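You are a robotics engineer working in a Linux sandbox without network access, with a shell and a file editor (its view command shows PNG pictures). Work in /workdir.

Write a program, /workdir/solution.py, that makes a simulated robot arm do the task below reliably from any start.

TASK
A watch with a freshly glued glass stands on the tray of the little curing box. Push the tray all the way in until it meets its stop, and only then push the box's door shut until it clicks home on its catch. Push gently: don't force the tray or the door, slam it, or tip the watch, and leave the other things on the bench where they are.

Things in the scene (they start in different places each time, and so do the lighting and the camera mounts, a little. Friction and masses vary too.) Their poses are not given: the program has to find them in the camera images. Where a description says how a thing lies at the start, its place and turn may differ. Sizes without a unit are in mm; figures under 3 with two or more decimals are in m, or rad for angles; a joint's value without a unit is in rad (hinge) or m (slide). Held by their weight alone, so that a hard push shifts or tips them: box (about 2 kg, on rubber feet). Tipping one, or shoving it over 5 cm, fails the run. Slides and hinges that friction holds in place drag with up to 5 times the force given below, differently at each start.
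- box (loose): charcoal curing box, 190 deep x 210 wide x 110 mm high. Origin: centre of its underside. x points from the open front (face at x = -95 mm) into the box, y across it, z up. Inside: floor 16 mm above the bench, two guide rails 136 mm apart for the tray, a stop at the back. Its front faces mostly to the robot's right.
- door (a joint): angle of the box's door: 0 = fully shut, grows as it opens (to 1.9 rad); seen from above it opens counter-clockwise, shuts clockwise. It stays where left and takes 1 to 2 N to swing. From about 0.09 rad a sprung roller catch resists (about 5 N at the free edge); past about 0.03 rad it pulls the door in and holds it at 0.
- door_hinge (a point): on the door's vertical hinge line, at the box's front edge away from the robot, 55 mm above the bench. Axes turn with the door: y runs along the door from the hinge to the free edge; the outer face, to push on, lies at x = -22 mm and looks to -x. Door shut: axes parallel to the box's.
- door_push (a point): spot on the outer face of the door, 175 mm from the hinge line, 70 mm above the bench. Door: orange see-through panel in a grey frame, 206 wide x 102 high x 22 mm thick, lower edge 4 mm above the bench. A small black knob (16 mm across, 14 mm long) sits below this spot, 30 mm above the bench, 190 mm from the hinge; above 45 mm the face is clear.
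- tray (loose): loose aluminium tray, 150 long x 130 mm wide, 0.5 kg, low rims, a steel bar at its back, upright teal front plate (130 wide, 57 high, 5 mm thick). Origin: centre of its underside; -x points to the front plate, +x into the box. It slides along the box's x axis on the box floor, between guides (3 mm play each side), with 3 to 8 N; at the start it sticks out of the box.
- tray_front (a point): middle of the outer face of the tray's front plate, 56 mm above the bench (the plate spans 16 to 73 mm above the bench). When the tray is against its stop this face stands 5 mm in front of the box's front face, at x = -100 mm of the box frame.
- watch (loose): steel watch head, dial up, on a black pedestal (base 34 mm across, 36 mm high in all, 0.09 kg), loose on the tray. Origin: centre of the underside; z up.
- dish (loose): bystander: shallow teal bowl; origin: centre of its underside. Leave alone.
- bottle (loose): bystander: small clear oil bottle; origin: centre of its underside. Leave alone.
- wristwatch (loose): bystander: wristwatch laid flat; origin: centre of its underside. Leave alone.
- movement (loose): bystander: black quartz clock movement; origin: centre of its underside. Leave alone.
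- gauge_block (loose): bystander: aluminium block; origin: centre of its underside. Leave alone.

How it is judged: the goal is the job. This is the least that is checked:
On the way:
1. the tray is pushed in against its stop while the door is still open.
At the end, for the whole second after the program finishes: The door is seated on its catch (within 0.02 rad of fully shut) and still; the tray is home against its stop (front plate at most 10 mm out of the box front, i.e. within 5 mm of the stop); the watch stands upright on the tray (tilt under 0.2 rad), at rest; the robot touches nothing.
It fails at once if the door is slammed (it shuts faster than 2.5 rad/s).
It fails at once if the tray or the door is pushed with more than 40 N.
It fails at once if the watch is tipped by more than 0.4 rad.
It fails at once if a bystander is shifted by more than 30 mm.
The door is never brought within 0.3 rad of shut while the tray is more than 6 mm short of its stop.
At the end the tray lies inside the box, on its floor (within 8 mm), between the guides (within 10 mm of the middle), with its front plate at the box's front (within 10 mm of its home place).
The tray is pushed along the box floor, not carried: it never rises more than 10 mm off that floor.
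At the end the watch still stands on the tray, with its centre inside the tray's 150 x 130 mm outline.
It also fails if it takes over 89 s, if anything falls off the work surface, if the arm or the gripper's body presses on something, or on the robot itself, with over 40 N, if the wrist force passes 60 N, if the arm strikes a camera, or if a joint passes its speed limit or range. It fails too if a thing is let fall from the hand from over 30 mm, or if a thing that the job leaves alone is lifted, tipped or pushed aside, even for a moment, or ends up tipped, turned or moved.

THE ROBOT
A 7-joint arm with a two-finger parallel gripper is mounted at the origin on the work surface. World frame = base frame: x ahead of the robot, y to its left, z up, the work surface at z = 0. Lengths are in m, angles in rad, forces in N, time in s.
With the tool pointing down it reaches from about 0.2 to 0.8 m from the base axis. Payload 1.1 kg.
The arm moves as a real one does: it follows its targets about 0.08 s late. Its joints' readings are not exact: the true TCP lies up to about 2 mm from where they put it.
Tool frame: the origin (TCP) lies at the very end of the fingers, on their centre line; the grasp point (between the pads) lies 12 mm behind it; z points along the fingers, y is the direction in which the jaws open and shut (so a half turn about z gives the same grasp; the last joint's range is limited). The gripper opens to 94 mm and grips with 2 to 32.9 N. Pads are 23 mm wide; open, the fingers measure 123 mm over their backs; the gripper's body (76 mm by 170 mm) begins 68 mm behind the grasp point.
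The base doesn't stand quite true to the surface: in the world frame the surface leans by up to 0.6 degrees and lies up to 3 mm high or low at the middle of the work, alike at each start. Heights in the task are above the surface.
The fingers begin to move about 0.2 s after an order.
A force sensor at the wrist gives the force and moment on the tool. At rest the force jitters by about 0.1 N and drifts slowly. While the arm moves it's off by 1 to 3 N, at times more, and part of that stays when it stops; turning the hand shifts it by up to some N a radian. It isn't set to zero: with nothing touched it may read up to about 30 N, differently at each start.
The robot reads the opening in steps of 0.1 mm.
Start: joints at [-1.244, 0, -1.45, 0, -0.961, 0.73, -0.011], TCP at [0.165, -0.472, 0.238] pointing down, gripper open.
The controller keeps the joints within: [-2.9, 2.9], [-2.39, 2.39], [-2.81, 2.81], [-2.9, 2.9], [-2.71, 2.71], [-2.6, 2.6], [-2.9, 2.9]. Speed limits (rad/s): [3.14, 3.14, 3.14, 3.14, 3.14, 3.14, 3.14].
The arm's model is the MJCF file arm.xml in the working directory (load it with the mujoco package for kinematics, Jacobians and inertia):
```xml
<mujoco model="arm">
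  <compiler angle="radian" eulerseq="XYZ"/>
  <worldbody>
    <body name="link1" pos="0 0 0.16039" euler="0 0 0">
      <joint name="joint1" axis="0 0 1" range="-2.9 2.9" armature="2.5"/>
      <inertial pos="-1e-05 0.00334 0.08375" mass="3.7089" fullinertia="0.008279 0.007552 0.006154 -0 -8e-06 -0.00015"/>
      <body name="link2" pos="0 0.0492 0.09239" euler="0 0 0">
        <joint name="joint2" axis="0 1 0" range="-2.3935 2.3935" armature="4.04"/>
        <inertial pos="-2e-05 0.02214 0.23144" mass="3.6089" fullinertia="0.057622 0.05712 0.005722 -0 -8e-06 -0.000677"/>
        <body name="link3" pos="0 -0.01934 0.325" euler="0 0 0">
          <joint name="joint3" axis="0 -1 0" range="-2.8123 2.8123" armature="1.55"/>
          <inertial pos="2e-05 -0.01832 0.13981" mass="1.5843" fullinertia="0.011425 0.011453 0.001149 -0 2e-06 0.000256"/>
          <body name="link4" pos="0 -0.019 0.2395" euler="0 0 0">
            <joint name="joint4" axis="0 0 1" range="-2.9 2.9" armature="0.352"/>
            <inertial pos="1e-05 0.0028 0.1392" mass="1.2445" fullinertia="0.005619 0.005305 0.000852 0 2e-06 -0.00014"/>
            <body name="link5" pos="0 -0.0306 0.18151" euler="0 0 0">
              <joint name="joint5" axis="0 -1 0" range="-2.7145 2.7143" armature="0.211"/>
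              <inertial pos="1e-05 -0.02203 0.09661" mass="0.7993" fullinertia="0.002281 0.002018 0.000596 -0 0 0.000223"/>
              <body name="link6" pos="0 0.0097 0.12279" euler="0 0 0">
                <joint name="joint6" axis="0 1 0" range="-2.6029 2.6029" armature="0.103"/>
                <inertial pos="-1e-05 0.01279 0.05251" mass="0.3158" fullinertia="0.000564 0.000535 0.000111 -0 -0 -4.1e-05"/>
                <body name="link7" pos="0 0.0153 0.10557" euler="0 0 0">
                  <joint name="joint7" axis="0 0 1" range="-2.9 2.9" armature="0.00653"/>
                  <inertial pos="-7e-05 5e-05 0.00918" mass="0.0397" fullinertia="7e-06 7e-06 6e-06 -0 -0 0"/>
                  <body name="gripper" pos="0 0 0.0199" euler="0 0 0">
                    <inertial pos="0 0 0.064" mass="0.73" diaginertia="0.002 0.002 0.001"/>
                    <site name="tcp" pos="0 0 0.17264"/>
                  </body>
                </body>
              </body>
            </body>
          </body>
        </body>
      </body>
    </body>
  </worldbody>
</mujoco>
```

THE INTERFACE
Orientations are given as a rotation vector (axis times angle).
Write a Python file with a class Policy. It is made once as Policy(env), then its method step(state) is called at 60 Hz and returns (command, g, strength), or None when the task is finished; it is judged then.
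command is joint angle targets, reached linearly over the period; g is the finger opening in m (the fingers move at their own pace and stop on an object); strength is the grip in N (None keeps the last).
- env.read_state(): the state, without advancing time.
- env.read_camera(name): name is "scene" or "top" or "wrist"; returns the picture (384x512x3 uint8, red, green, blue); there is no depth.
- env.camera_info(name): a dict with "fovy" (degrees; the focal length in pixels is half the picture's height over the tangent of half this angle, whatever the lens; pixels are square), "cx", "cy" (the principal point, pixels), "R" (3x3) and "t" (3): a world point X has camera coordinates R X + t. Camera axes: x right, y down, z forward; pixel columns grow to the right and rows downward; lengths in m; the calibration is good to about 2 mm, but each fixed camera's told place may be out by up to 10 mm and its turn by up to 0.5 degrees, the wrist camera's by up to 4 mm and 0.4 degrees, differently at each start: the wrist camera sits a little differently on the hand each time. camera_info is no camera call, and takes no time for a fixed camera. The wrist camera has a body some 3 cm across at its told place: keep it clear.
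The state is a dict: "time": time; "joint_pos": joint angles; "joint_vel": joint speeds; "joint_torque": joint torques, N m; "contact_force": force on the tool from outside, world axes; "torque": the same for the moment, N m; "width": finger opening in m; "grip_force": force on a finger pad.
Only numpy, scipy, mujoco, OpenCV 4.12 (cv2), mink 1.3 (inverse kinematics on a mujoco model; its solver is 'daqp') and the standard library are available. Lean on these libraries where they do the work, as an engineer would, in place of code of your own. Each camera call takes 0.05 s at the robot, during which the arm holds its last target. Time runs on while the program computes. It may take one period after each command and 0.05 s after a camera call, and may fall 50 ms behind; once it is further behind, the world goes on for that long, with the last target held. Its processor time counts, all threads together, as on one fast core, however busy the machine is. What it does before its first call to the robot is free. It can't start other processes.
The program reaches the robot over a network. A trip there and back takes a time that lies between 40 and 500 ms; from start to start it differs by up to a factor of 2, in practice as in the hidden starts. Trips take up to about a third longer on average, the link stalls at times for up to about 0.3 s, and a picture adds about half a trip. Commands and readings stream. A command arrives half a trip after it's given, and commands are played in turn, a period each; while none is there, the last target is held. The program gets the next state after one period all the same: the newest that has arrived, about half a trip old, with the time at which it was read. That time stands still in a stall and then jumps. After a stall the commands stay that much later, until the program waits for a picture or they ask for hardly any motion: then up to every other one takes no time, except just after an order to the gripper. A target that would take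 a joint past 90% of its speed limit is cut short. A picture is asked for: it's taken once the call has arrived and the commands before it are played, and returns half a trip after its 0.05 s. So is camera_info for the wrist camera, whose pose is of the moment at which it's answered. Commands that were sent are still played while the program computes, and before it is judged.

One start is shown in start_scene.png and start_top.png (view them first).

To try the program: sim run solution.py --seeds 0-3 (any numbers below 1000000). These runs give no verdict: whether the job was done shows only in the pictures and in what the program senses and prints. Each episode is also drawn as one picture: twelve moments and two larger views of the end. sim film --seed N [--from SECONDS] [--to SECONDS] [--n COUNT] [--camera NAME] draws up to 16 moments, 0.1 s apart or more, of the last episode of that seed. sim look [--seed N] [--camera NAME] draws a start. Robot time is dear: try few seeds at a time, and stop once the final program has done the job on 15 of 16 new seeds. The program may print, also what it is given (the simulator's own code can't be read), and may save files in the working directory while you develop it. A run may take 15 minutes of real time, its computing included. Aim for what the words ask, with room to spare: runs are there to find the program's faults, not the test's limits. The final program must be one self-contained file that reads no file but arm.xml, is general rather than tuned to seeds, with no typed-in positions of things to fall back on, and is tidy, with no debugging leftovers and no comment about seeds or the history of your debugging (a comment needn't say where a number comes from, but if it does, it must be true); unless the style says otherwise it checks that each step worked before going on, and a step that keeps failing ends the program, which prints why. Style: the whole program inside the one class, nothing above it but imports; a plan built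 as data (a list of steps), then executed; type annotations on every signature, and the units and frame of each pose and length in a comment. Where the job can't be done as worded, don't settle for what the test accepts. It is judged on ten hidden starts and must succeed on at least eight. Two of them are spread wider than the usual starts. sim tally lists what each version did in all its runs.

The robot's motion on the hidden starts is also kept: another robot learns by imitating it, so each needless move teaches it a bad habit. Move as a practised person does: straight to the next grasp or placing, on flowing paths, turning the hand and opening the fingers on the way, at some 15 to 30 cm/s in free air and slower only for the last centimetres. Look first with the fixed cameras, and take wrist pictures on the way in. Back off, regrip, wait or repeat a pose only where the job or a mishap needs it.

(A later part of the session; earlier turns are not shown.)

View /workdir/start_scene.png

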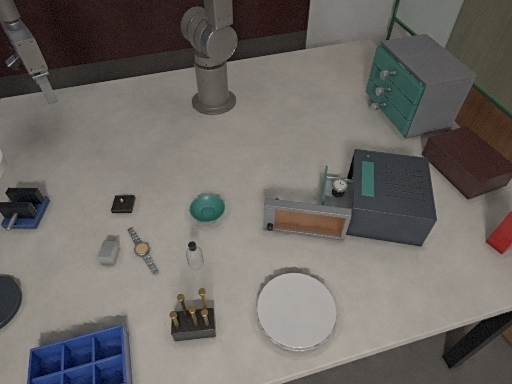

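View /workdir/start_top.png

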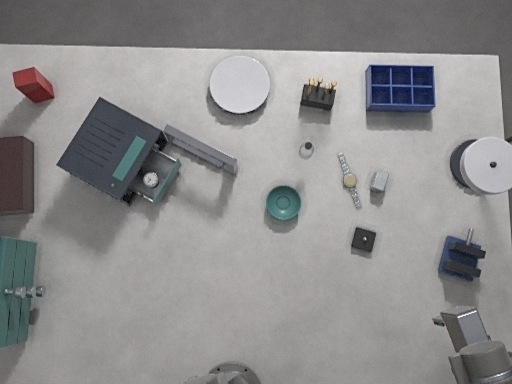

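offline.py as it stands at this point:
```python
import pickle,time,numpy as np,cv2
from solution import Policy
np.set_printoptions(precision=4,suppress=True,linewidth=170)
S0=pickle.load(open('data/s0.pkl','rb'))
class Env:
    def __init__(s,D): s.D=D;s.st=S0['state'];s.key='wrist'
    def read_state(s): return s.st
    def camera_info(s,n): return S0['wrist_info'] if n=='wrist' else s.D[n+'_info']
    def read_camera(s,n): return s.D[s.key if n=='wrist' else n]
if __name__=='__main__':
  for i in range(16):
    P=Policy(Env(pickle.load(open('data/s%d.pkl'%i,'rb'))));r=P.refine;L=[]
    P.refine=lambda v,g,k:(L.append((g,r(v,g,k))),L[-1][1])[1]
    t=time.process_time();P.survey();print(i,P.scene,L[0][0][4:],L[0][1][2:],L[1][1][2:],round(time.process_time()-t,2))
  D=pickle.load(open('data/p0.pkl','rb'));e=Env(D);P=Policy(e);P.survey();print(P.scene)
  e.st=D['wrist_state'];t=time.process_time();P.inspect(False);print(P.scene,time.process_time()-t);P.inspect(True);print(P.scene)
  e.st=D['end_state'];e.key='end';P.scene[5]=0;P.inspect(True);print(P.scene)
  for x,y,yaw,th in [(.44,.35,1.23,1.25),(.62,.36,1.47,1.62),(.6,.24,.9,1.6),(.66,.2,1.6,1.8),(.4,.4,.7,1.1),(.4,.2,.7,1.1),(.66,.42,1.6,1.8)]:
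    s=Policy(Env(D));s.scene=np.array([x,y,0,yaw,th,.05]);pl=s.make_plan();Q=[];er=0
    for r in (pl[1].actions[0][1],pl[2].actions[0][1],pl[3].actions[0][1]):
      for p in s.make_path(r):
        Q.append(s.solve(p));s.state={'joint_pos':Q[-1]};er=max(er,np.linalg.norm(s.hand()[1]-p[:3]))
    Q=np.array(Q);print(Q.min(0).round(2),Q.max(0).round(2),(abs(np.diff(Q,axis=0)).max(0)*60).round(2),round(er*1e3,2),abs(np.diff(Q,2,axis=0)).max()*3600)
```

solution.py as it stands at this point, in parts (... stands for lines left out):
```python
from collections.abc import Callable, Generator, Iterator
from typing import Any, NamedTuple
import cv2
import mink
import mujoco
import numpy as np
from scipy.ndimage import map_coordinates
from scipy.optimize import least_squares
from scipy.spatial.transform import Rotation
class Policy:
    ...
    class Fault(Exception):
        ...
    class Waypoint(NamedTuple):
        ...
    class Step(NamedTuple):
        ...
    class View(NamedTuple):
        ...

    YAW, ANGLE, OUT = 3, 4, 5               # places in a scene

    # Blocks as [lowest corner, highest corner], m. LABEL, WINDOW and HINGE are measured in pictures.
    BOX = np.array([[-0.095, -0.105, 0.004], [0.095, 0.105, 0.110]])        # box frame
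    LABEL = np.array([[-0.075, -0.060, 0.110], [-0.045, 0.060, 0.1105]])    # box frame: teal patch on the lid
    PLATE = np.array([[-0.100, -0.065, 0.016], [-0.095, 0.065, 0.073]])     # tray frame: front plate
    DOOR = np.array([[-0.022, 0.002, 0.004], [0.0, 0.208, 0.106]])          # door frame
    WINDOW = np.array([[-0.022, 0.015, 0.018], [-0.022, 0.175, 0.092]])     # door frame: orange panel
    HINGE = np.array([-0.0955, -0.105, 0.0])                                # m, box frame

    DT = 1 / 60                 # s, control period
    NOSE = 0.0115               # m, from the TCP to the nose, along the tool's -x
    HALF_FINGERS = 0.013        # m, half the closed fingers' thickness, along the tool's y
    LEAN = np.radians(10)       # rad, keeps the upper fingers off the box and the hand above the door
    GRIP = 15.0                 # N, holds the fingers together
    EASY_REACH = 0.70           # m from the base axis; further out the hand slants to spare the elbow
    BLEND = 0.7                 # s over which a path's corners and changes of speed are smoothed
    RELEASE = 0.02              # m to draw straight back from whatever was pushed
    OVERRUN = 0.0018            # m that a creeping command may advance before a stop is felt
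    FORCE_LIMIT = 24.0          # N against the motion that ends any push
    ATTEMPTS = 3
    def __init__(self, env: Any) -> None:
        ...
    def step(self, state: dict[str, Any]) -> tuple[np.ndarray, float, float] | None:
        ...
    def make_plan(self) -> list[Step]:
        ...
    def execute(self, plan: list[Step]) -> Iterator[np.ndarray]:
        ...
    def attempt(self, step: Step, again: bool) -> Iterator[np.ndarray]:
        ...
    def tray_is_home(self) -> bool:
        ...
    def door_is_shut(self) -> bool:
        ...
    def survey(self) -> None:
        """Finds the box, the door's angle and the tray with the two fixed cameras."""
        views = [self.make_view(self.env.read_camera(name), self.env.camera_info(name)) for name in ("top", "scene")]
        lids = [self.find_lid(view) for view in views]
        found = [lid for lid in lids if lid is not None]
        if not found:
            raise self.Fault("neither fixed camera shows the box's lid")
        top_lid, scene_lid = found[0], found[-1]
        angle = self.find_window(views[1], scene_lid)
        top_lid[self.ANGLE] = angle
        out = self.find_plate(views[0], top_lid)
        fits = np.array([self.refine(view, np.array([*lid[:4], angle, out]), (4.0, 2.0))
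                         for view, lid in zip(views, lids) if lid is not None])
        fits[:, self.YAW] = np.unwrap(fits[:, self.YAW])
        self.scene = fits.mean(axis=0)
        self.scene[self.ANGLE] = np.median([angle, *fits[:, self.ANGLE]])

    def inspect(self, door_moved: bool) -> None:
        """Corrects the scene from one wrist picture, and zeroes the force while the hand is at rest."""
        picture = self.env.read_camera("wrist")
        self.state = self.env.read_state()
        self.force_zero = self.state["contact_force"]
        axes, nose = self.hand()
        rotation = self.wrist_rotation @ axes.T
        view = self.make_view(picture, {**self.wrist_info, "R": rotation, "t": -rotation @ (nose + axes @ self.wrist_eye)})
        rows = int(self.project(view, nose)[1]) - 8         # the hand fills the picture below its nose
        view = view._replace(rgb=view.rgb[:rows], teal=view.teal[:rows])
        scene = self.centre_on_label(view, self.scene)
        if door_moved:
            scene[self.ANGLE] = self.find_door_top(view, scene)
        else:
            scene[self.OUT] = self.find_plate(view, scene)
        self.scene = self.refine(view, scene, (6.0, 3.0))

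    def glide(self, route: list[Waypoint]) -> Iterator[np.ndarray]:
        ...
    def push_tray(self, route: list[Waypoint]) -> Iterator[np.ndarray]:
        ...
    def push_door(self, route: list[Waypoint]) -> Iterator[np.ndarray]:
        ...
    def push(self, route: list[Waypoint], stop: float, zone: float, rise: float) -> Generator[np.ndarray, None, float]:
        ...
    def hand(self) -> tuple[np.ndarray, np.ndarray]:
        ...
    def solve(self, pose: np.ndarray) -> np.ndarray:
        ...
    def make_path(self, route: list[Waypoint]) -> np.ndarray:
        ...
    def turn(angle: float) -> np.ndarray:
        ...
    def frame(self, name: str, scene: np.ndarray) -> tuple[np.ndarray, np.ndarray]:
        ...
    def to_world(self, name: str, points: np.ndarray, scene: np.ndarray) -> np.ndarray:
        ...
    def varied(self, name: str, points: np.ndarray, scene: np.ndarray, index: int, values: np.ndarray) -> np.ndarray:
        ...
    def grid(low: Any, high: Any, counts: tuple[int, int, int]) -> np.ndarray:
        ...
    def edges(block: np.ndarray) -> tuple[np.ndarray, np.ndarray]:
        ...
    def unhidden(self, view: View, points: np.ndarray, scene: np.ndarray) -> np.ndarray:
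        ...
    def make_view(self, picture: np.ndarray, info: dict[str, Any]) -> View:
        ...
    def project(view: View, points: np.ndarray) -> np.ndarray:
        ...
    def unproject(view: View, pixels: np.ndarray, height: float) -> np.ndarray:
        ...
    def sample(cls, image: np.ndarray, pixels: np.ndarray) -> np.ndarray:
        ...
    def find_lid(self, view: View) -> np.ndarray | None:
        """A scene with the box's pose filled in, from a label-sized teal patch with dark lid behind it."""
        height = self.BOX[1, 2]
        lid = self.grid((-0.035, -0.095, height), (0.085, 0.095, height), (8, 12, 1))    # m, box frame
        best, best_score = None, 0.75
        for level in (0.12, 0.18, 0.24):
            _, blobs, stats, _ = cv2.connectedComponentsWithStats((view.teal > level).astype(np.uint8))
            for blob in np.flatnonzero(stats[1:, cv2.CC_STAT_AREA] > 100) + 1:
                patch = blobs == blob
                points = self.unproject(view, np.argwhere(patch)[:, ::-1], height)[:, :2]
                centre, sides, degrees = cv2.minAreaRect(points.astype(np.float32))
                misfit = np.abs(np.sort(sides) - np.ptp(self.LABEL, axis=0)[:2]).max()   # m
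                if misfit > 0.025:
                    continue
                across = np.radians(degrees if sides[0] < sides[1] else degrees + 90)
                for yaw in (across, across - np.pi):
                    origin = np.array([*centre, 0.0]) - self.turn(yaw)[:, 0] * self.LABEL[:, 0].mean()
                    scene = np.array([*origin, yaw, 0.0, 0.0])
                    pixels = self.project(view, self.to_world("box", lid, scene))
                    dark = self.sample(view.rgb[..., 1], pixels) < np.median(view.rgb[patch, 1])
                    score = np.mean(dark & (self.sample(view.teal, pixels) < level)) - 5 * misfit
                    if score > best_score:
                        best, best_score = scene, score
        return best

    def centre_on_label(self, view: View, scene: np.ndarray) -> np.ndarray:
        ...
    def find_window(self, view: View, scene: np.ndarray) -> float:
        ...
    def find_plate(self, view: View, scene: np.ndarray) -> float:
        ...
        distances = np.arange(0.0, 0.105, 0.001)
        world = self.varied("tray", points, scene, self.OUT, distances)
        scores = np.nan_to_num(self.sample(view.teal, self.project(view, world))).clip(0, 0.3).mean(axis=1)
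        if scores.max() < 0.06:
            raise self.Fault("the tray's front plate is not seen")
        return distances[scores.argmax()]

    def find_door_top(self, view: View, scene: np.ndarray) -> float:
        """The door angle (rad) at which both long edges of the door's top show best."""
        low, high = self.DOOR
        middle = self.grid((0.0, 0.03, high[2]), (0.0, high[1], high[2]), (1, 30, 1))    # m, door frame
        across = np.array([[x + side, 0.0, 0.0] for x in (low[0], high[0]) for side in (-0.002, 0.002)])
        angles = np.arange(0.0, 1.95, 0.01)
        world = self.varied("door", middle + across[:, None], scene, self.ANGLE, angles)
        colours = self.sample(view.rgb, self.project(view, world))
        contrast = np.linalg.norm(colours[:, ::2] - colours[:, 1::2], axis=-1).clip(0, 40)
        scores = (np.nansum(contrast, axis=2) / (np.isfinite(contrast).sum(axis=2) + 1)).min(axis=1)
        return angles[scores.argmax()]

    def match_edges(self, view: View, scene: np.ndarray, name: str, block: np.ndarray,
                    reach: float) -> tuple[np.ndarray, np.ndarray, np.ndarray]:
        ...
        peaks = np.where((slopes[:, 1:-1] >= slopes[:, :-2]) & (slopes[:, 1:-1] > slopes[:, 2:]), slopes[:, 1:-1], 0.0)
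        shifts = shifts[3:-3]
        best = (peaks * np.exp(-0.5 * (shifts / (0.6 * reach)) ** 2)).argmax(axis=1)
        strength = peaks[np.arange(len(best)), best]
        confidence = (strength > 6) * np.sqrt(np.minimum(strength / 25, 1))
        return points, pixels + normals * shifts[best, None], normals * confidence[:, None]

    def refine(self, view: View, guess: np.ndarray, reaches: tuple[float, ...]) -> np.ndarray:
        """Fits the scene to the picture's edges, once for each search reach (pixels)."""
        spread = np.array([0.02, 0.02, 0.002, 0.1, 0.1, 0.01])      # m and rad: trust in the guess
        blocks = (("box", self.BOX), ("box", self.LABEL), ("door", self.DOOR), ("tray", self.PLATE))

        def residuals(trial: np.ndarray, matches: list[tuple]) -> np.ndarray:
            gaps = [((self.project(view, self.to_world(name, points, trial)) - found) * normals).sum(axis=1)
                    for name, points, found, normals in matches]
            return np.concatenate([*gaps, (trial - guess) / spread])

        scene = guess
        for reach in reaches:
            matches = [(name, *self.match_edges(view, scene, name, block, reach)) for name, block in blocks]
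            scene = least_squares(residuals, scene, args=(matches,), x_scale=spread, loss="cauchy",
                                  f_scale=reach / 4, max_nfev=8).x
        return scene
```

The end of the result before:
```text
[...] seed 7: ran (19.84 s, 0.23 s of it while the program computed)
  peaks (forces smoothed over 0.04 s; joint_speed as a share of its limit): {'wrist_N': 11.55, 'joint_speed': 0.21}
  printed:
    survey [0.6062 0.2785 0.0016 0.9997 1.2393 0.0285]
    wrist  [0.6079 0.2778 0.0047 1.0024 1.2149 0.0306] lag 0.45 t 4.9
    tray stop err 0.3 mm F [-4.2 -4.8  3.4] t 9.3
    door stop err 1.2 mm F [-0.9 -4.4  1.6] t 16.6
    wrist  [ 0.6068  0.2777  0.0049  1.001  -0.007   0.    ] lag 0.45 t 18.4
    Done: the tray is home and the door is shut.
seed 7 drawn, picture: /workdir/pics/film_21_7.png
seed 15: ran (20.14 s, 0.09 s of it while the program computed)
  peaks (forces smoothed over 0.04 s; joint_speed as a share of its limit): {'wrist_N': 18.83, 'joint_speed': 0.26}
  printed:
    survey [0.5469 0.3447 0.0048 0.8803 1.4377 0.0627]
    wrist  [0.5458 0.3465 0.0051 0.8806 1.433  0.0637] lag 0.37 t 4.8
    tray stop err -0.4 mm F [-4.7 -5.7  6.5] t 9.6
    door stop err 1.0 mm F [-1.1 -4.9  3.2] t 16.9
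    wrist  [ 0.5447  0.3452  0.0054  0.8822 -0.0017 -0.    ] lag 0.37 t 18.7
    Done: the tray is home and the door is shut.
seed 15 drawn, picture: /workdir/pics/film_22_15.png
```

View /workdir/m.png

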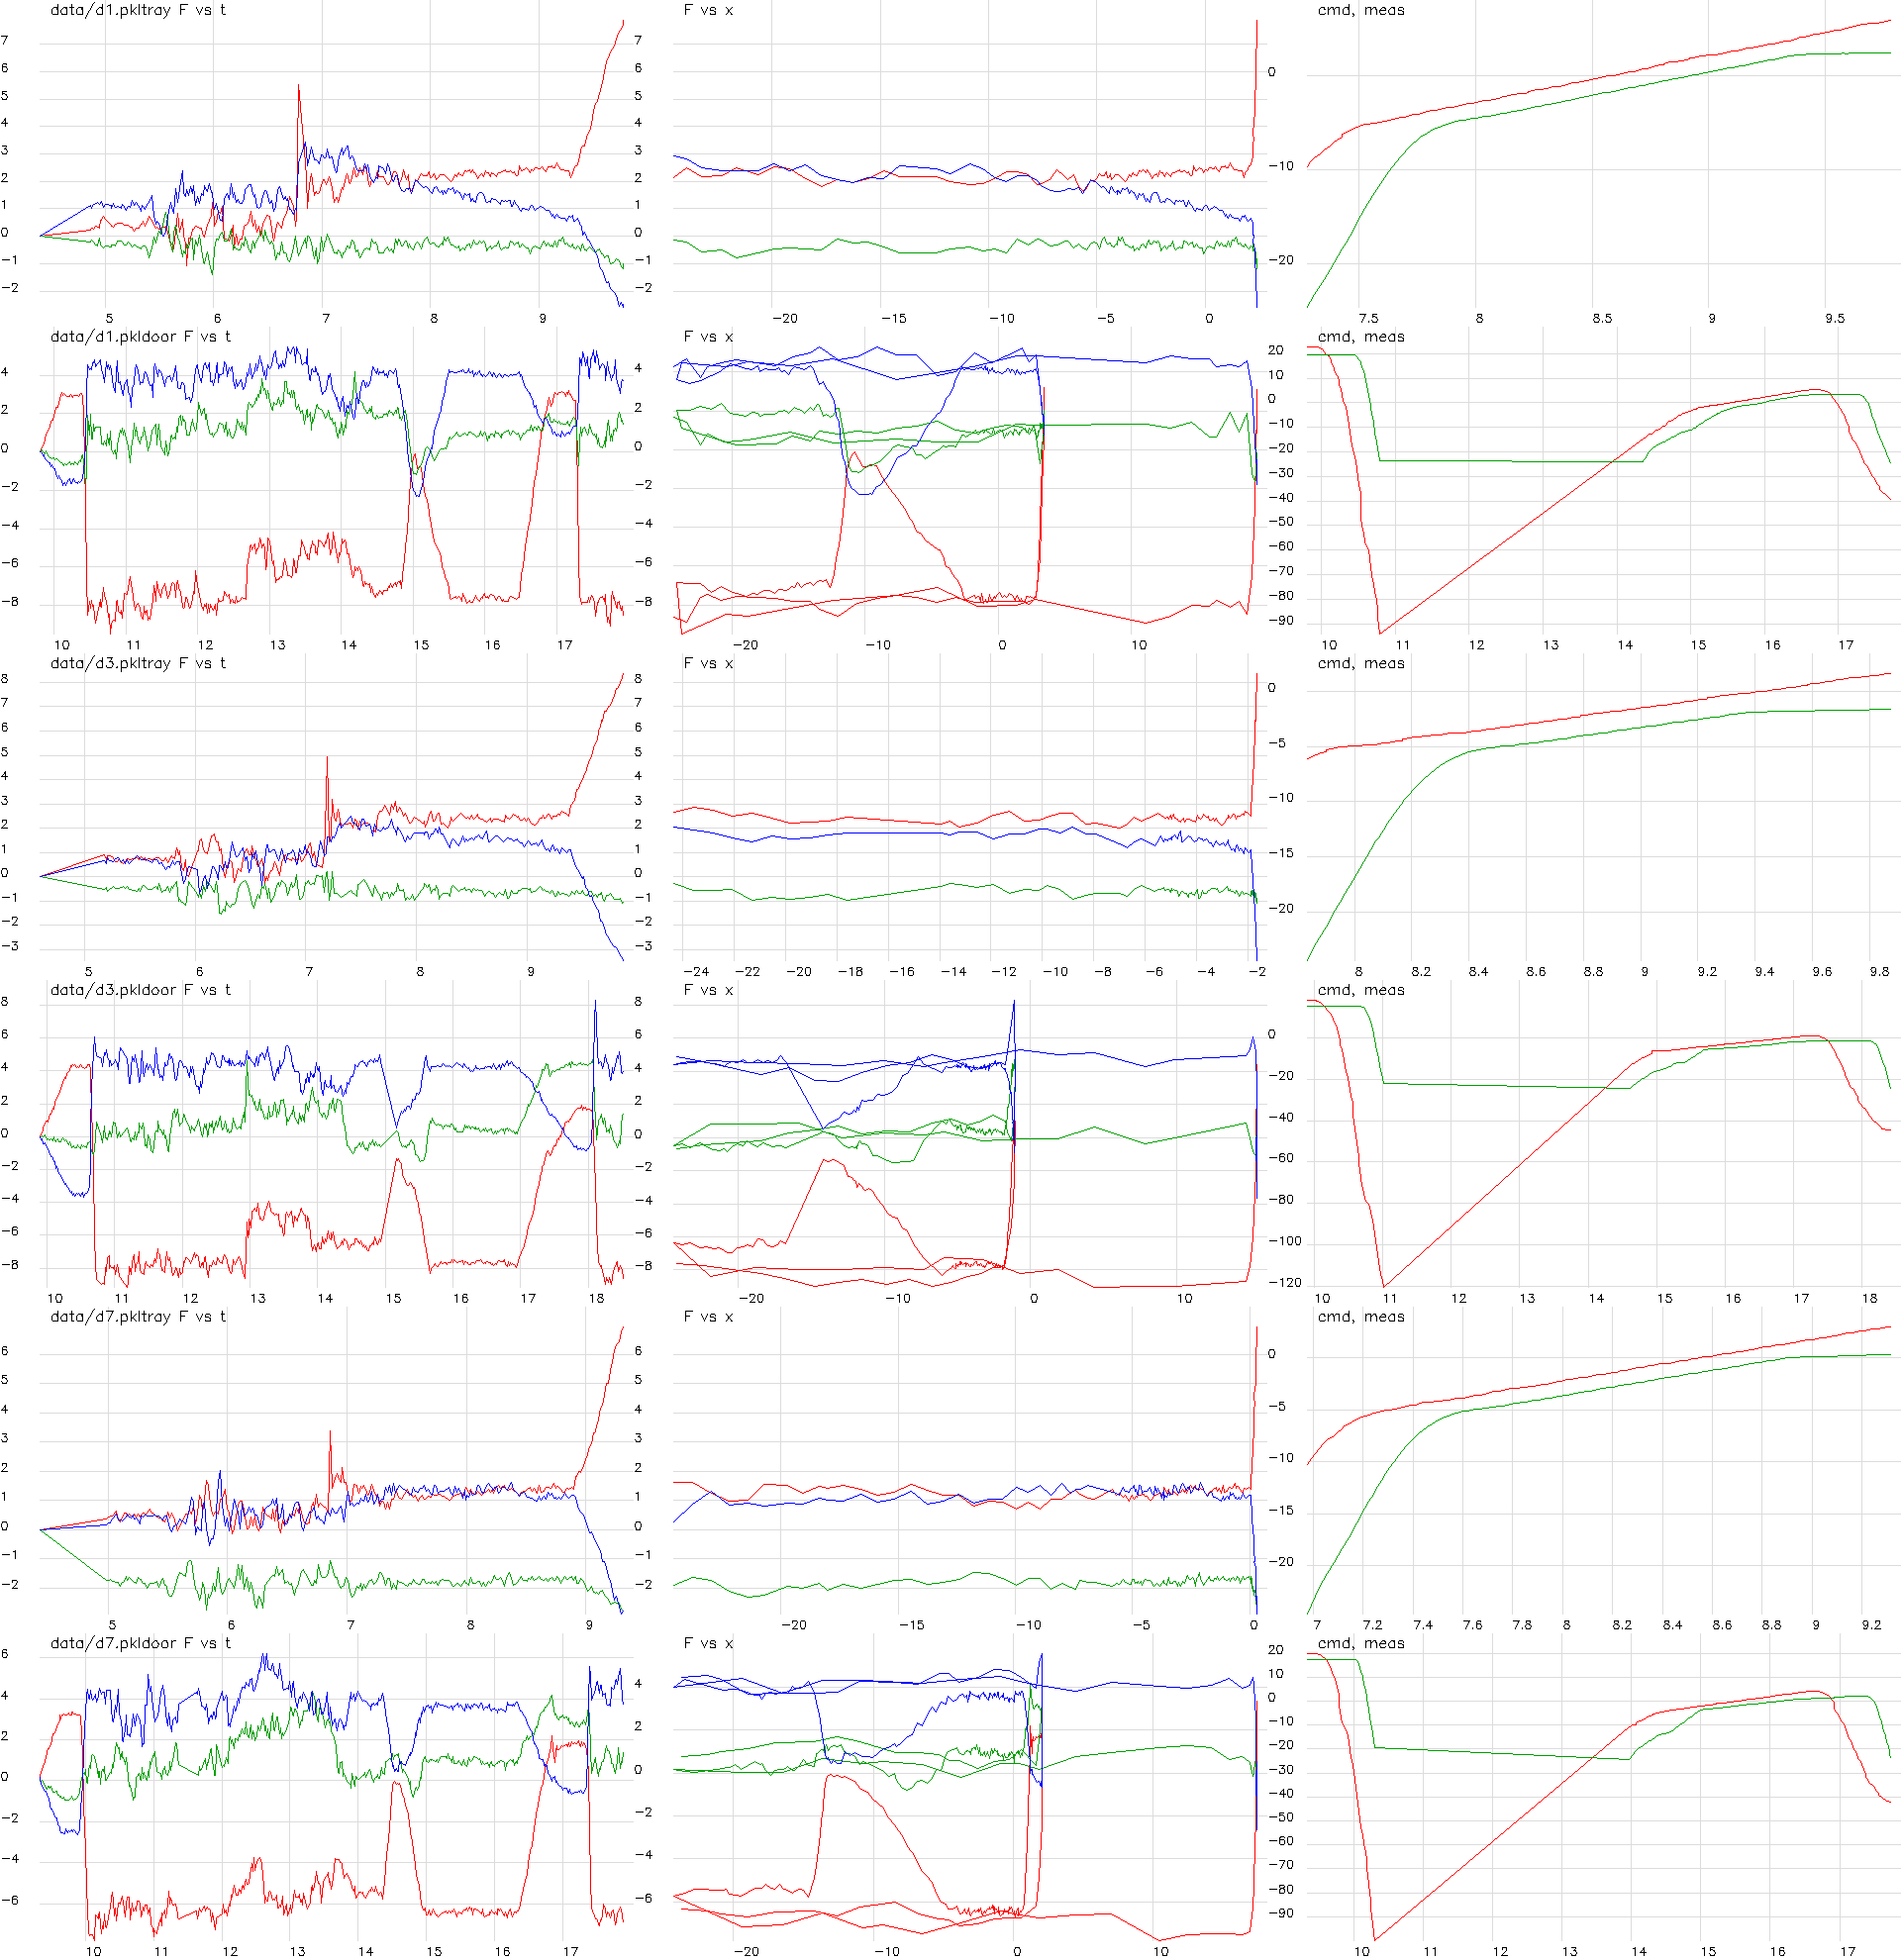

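```bash
cd /workdir; cat > cal.py <<'E'
from offline import *
from scipy.optimize import least_squares
import sys
outs=[]
for n in sys.argv[1:]:
    D=pickle.load(open('data/d%s.pkl'%n,'rb'));e=Env(D);P=Policy(e);L=D['log']
    go=[l for l in L if l[0]=='go'][-1]
    for j,(im,st) in enumerate(D['wrists']):
        P.state=st;print(n,'t',st['time'],'vel',np.abs(st['joint_vel']).max().round(4),'off',((P.hand()[1]-(go if j==0 else L[-1])[2][:3])*1e3).round(2))
        e.st=st;D['wrist']=im;P.scene=D['fits'][j].copy();r=P.refine;V=[]
        P.refine=lambda v,g,k:(V.append(v),r(v,g,k))[1];P.inspect(j>0);P.refine=r;v=V[0];s=P.scene
        k=2;o=cv2.resize(im[:240,:,::-1],None,fx=k,fy=k,interpolation=cv2.INTER_CUBIC)
        for part,b in (("box", P.BOX), ("box", P.LABEL), ("door", P.DOOR), ("tray", P.PLATE)):
            w=P.to_world(part,P.edges(b)[0],s);w=w[P.unhidden(v,w,s)]
            for p in P.project(v,w): cv2.circle(o,tuple(((p+.5)*k-.5).round().astype(int).tolist()),1,(0,0,255),-1)
        outs.append(o)
cv2.imwrite('m.png',np.vstack([np.hstack(outs[i:i+2]) for i in range(0,len(outs),2)]))
E
python cal.py 1 3 7 15
```

View /workdir/m.png

```text
1 t 4.7667 vel 0.0105 off [-0.84 -0.72  0.58]
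1 t 18.35 vel 0.0006 off [-0.18  0.69  0.15]
3 t 5.1583 vel 0.0112 off [-0.41 -0.6   0.22]
3 t 19.225 vel 0.0005 off [-0.06 -0.28 -0.25]
7 t 4.9083 vel 0.0094 off [-0.72 -0.66  0.49]
7 t 18.4417 vel 0.0009 off [-0.14 -0.28 -0.29]
15 t 4.775 vel 0.0074 off [-0.41 -0.73  0.32]
15 t 18.7333 vel 0.0009 off [-0.12 -0.35 -0.39]
```

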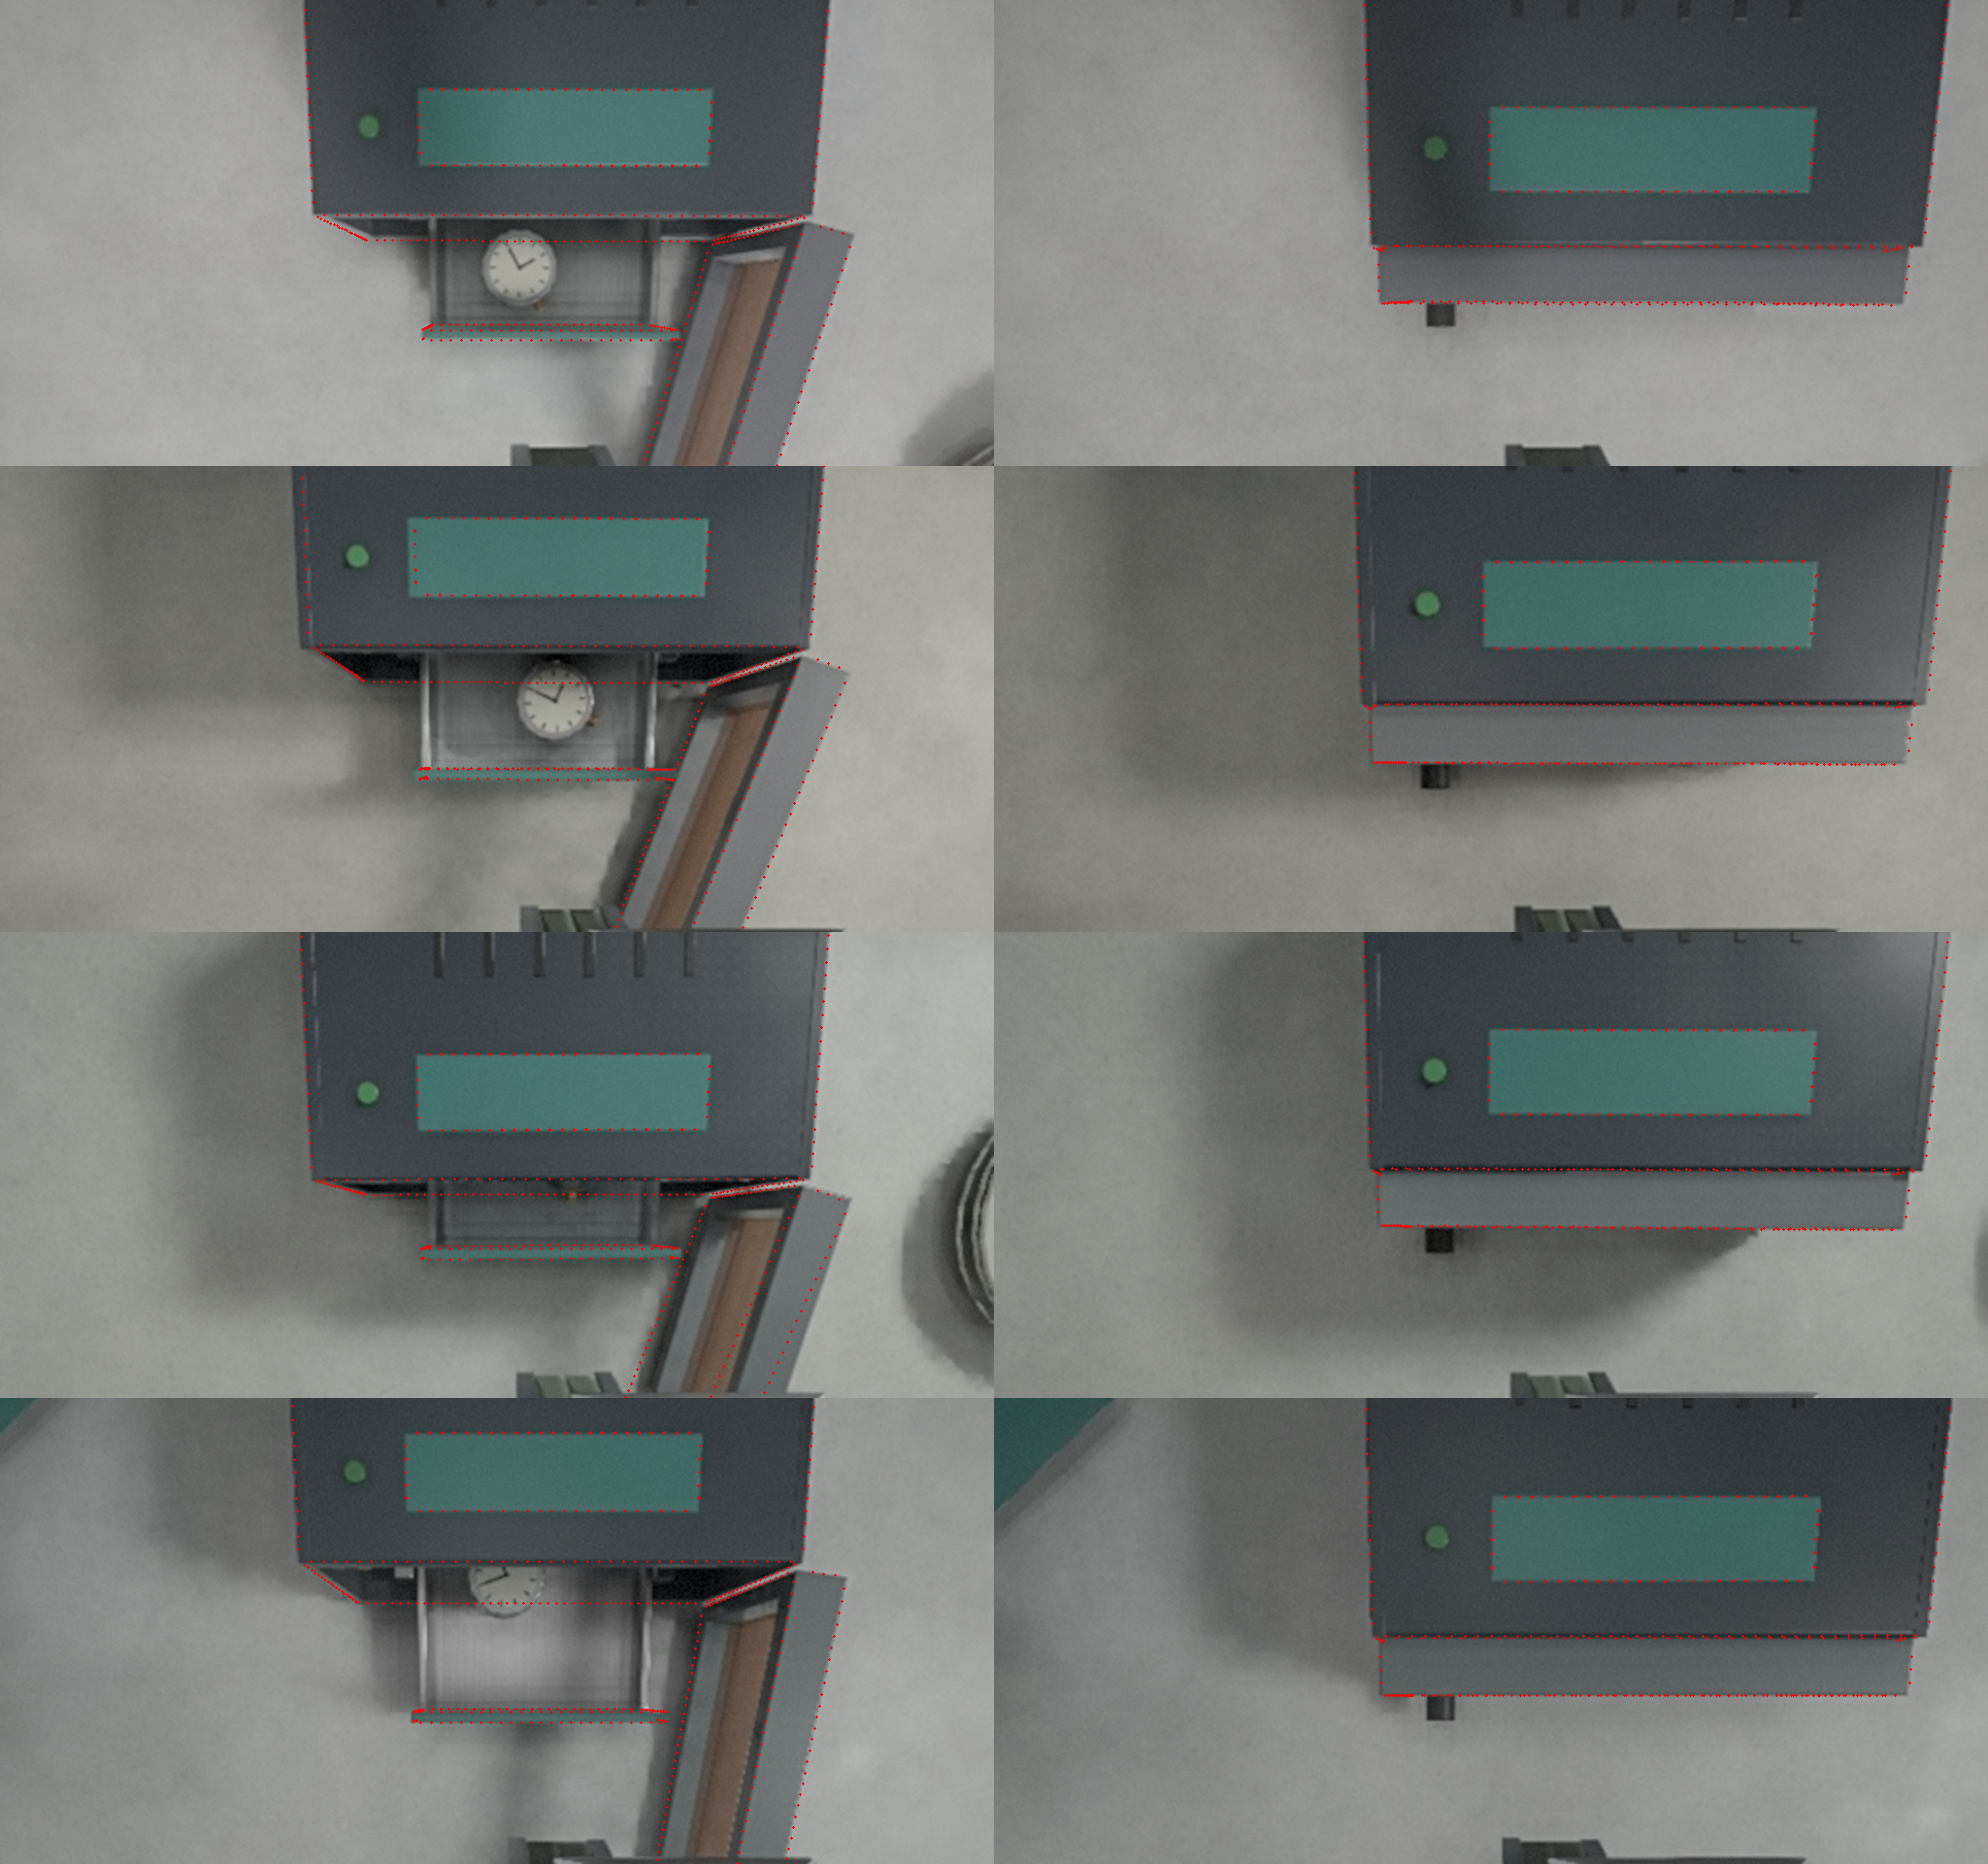

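```bash
cd /workdir; python - <<'E'
s=open('solution.py').read()
def rep(a,b):
    global s
    assert s.count(a)==1,a
    s=s.replace(a,b)
rep("""        scene = self.centre_on_label(view, self.scene)
        if door_moved:
            scene[self.ANGLE] = self.find_door_top(view, scene)
        else:
            scene[self.OUT] = self.find_plate(view, scene)
        self.scene = self.refine(view, scene, (6.0, 3.0))
""","""        scene = self.refine(view, self.centre_on_label(view, self.scene), [("box", self.LABEL)], (8.0, 4.0))
        if door_moved:
            scene[self.ANGLE] = self.find_door_top(view, scene, np.arange(0.0, 1.95, 0.01))
        else:
            scene[self.ANGLE] = self.find_door_top(view, scene, scene[self.ANGLE] + np.arange(-0.1, 0.1, 0.005))
            scene[self.OUT] = self.find_plate(view, scene)
        self.scene = self.refine(view, scene, self.PARTS, (3.0, 2.0))
""")
rep("np.array([*lid[:4], angle, out]), (4.0, 2.0))","np.array([*lid[:4], angle, out]), self.PARTS, (4.0, 2.0))")
rep('''    def find_door_top(self, view: View, scene: np.ndarray) -> float:
        """The door angle (rad) at which both long edges of the door's top show best."""''','''    def find_door_top(self, view: View, scene: np.ndarray, angles: np.ndarray) -> float:
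        """That one of the door angles (rad) at which both long edges of the door's top show best."""''')
rep("""        angles = np.arange(0.0, 1.95, 0.01)
""","")
rep('''guess: np.ndarray, reaches: tuple[float, ...]) -> np.ndarray:
        """Fits the scene to the picture's edges, once for each search reach (pixels)."""''','''guess: np.ndarray, parts: list[tuple[str, np.ndarray]],
               reaches: tuple[float, ...]) -> np.ndarray:
        """Fits the parts (frame, block) to the picture's edges, once for each search reach (pixels)."""''')
rep("""        blocks = (("box", self.BOX), ("box", self.LABEL), ("door", self.DOOR), ("tray", self.PLATE))
""","")
rep("for name, block in blocks]","for name, block in parts]")
rep("""# m, box frame

    DT""","""# m, box frame
    PARTS = [("box", BOX), ("box", LABEL), ("door", DOOR), ("tray", PLATE)]

    DT""")
rep("[[-0.022, 0.002, 0.004], [0.0, 0.208, 0.106]])  ","[[-0.022, 0.001, 0.004], [0.0, 0.207, 0.106]])  ")
rep("[-0.0955, -0.105, 0.0])","[-0.0955, -0.104, 0.0])")
open('solution.py','w').write(s)
s=open('cal.py').read()
s=s.replace("lambda v,g,k:(V.append(v),r(v,g,k))[1]","lambda v,*a:(V.append(v),r(v,*a))[1]").replace("P.scene=D['fits'][j].copy()","P.scene=(D['survey'] if j==0 else np.r_[D['fits'][j-1][:5],0]).copy();g=P.scene.copy()").replace("s=P.scene\n","s=P.scene;print('   ',g,s)\n")
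s=s.replace("P.state=st;print(n,'t',st['time'],'vel',np.abs(st['joint_vel']).max().round(4),'off',((P.hand()[1]-(go if j==0 else L[-1])[2][:3])*1e3).round(2))","pass")
open('cal.py','w').write(s)
s=open('offline.py').read()
s=s.replace("lambda v,g,k:(L.append((g,r(v,g,k)))","lambda v,g,*k:(L.append((g,r(v,g,*k)))")
open('offline.py','w').write(s)
E
python cal.py 1 3 7 15; python offline.py | head -20
```

View /workdir/m.png

```text
    [0.5308 0.3338 0.0027 1.4733 1.3254 0.0483] [0.5326 0.327  0.0048 1.4695 1.3294 0.0505]
    [0.5324 0.3274 0.0041 1.4739 1.3173 0.    ] [ 0.5313  0.3268  0.0046  1.4744 -0.0042  0.    ]
    [0.4394 0.3504 0.0013 1.2332 1.2365 0.0499] [0.44   0.3559 0.0059 1.2375 1.2363 0.0502]
    [0.4432 0.3566 0.0011 1.2305 1.243  0.    ] [ 0.439   0.3547  0.0055  1.2328 -0.0057  0.    ]
    [0.6062 0.2785 0.0016 0.9997 1.2393 0.0285] [0.6081 0.2776 0.005  0.9975 1.3339 0.0303]
    [0.6079 0.2778 0.0047 1.0024 1.2149 0.    ] [ 0.6069  0.2778  0.005   1.0002 -0.0074  0.    ]
    [0.5469 0.3447 0.0048 0.8803 1.4377 0.0627] [0.5455 0.3459 0.0065 0.8779 1.4343 0.0632]
    [0.5458 0.3465 0.0051 0.8806 1.433  0.    ] [ 0.5448  0.3452  0.0052  0.8821 -0.0014 -0.    ]
0 [0.5311 0.3332 0.0039 1.473  1.3327 0.0487] [1.34  0.048] [0.0075 1.4749 1.3111 0.0482] [0.0004 1.4711 1.3327 0.0492] 0.14
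1 [0.5203 0.2971 0.0104 0.8562 1.5402 0.0292] [1.56  0.029] [0.0041 0.8565 1.5337 0.0295] [0.0167 0.8558 1.5402 0.0289] 0.2
2 [0.5106 0.3814 0.0084 0.9104 1.4605 0.0367] [1.48  0.036] [0.0115 0.9144 1.4407 0.0367] [0.0054 0.9065 1.4605 0.0368] 0.2
3 [0.44   0.3497 0.0026 1.2317 1.2417 0.0497] [1.26  0.049] [0.0057 1.2333 1.2392 0.0499] [-0.0005  1.2302  1.2417  0.0495] 0.18
4 [0.5031 0.3619 0.0036 0.9003 1.4523 0.0538] [1.5   0.052] [-0.005   0.8969  1.4498  0.0539] [0.0121 0.9037 1.4523 0.0538] 0.2
5 [0.6123 0.3444 0.0039 1.0335 1.2262 0.0522] [1.26  0.052] [0.002  1.03   1.2199 0.0519] [0.0058 1.0369 1.2262 0.0525] 0.2
6 [0.4973 0.3808 0.0035 1.0999 1.6059 0.0416] [1.62 0.04] [-0.0001  1.1012  1.6057  0.0419] [0.007  1.0985 1.6059 0.0413] 0.21
7 [0.6067 0.2779 0.0025 0.9984 1.2468 0.0282] [1.22  0.028] [-0.0028  1.0042  1.2468  0.0312] [0.0077 0.9926 1.3301 0.0252] 0.25
8 [0.5204 0.3299 0.0006 1.3595 1.5491 0.052 ] [1.54  0.052] [0.0056 1.3588 1.5615 0.0525] [-0.0044  1.3601  1.5491  0.0516] 0.22
9 [0.5437 0.3149 0.0063 1.3574 1.4908 0.0282] [1.52  0.027] [0.0055 1.3564 1.4841 0.0281] [0.007  1.3585 1.4908 0.0284] 0.21
10 [0.5974 0.2438 0.0034 0.945  1.4136 0.0641] [1.4   0.062] [0.0006 0.9442 1.4164 0.0642] [0.0062 0.9458 1.4136 0.0639] 0.2
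11 [0.6194 0.301  0.0028 0.8742 1.2613 0.0275] [1.26  0.026] [0.0032 0.8738 1.2624 0.027 ] [0.0023 0.8746 1.2613 0.028 ] 0.21
12 [0.5467 0.3636 0.0013 0.9617 1.3399 0.0576] [1.34 0.06] [0.0084 0.9635 1.3399 0.0559] [-0.0058  0.9599  1.339   0.0592] 0.22
13 [0.6106 0.3593 0.0088 1.0188 1.2326 0.025 ] [1.24  0.027] [0.0147 1.0207 1.2298 0.0233] [0.0029 1.0169 1.2326 0.0267] 0.19
14 [0.4832 0.3764 0.0056 1.4143 1.4685 0.044 ] [1.48  0.043] [0.0032 1.4151 1.4676 0.045 ] [0.0079 1.4135 1.4685 0.043 ] 0.21
15 [0.5476 0.3437 0.0062 0.8786 1.4432 0.0624] [1.46  0.065] [0.0094 0.8825 1.4299 0.0619] [0.003  0.8747 1.4432 0.0629] 0.2
[0.5204 0.297  0.0104 0.8567 1.5386 0.0291]
[0.5164 0.2963 0.0046 0.8632 1.5236 0.0281] 0.09763818199999985
[0.5164 0.2963 0.0046 0.8634 1.5234 0.0281]
[ 0.5161  0.2963  0.0042  0.863  -0.0046 -0.0016]
```

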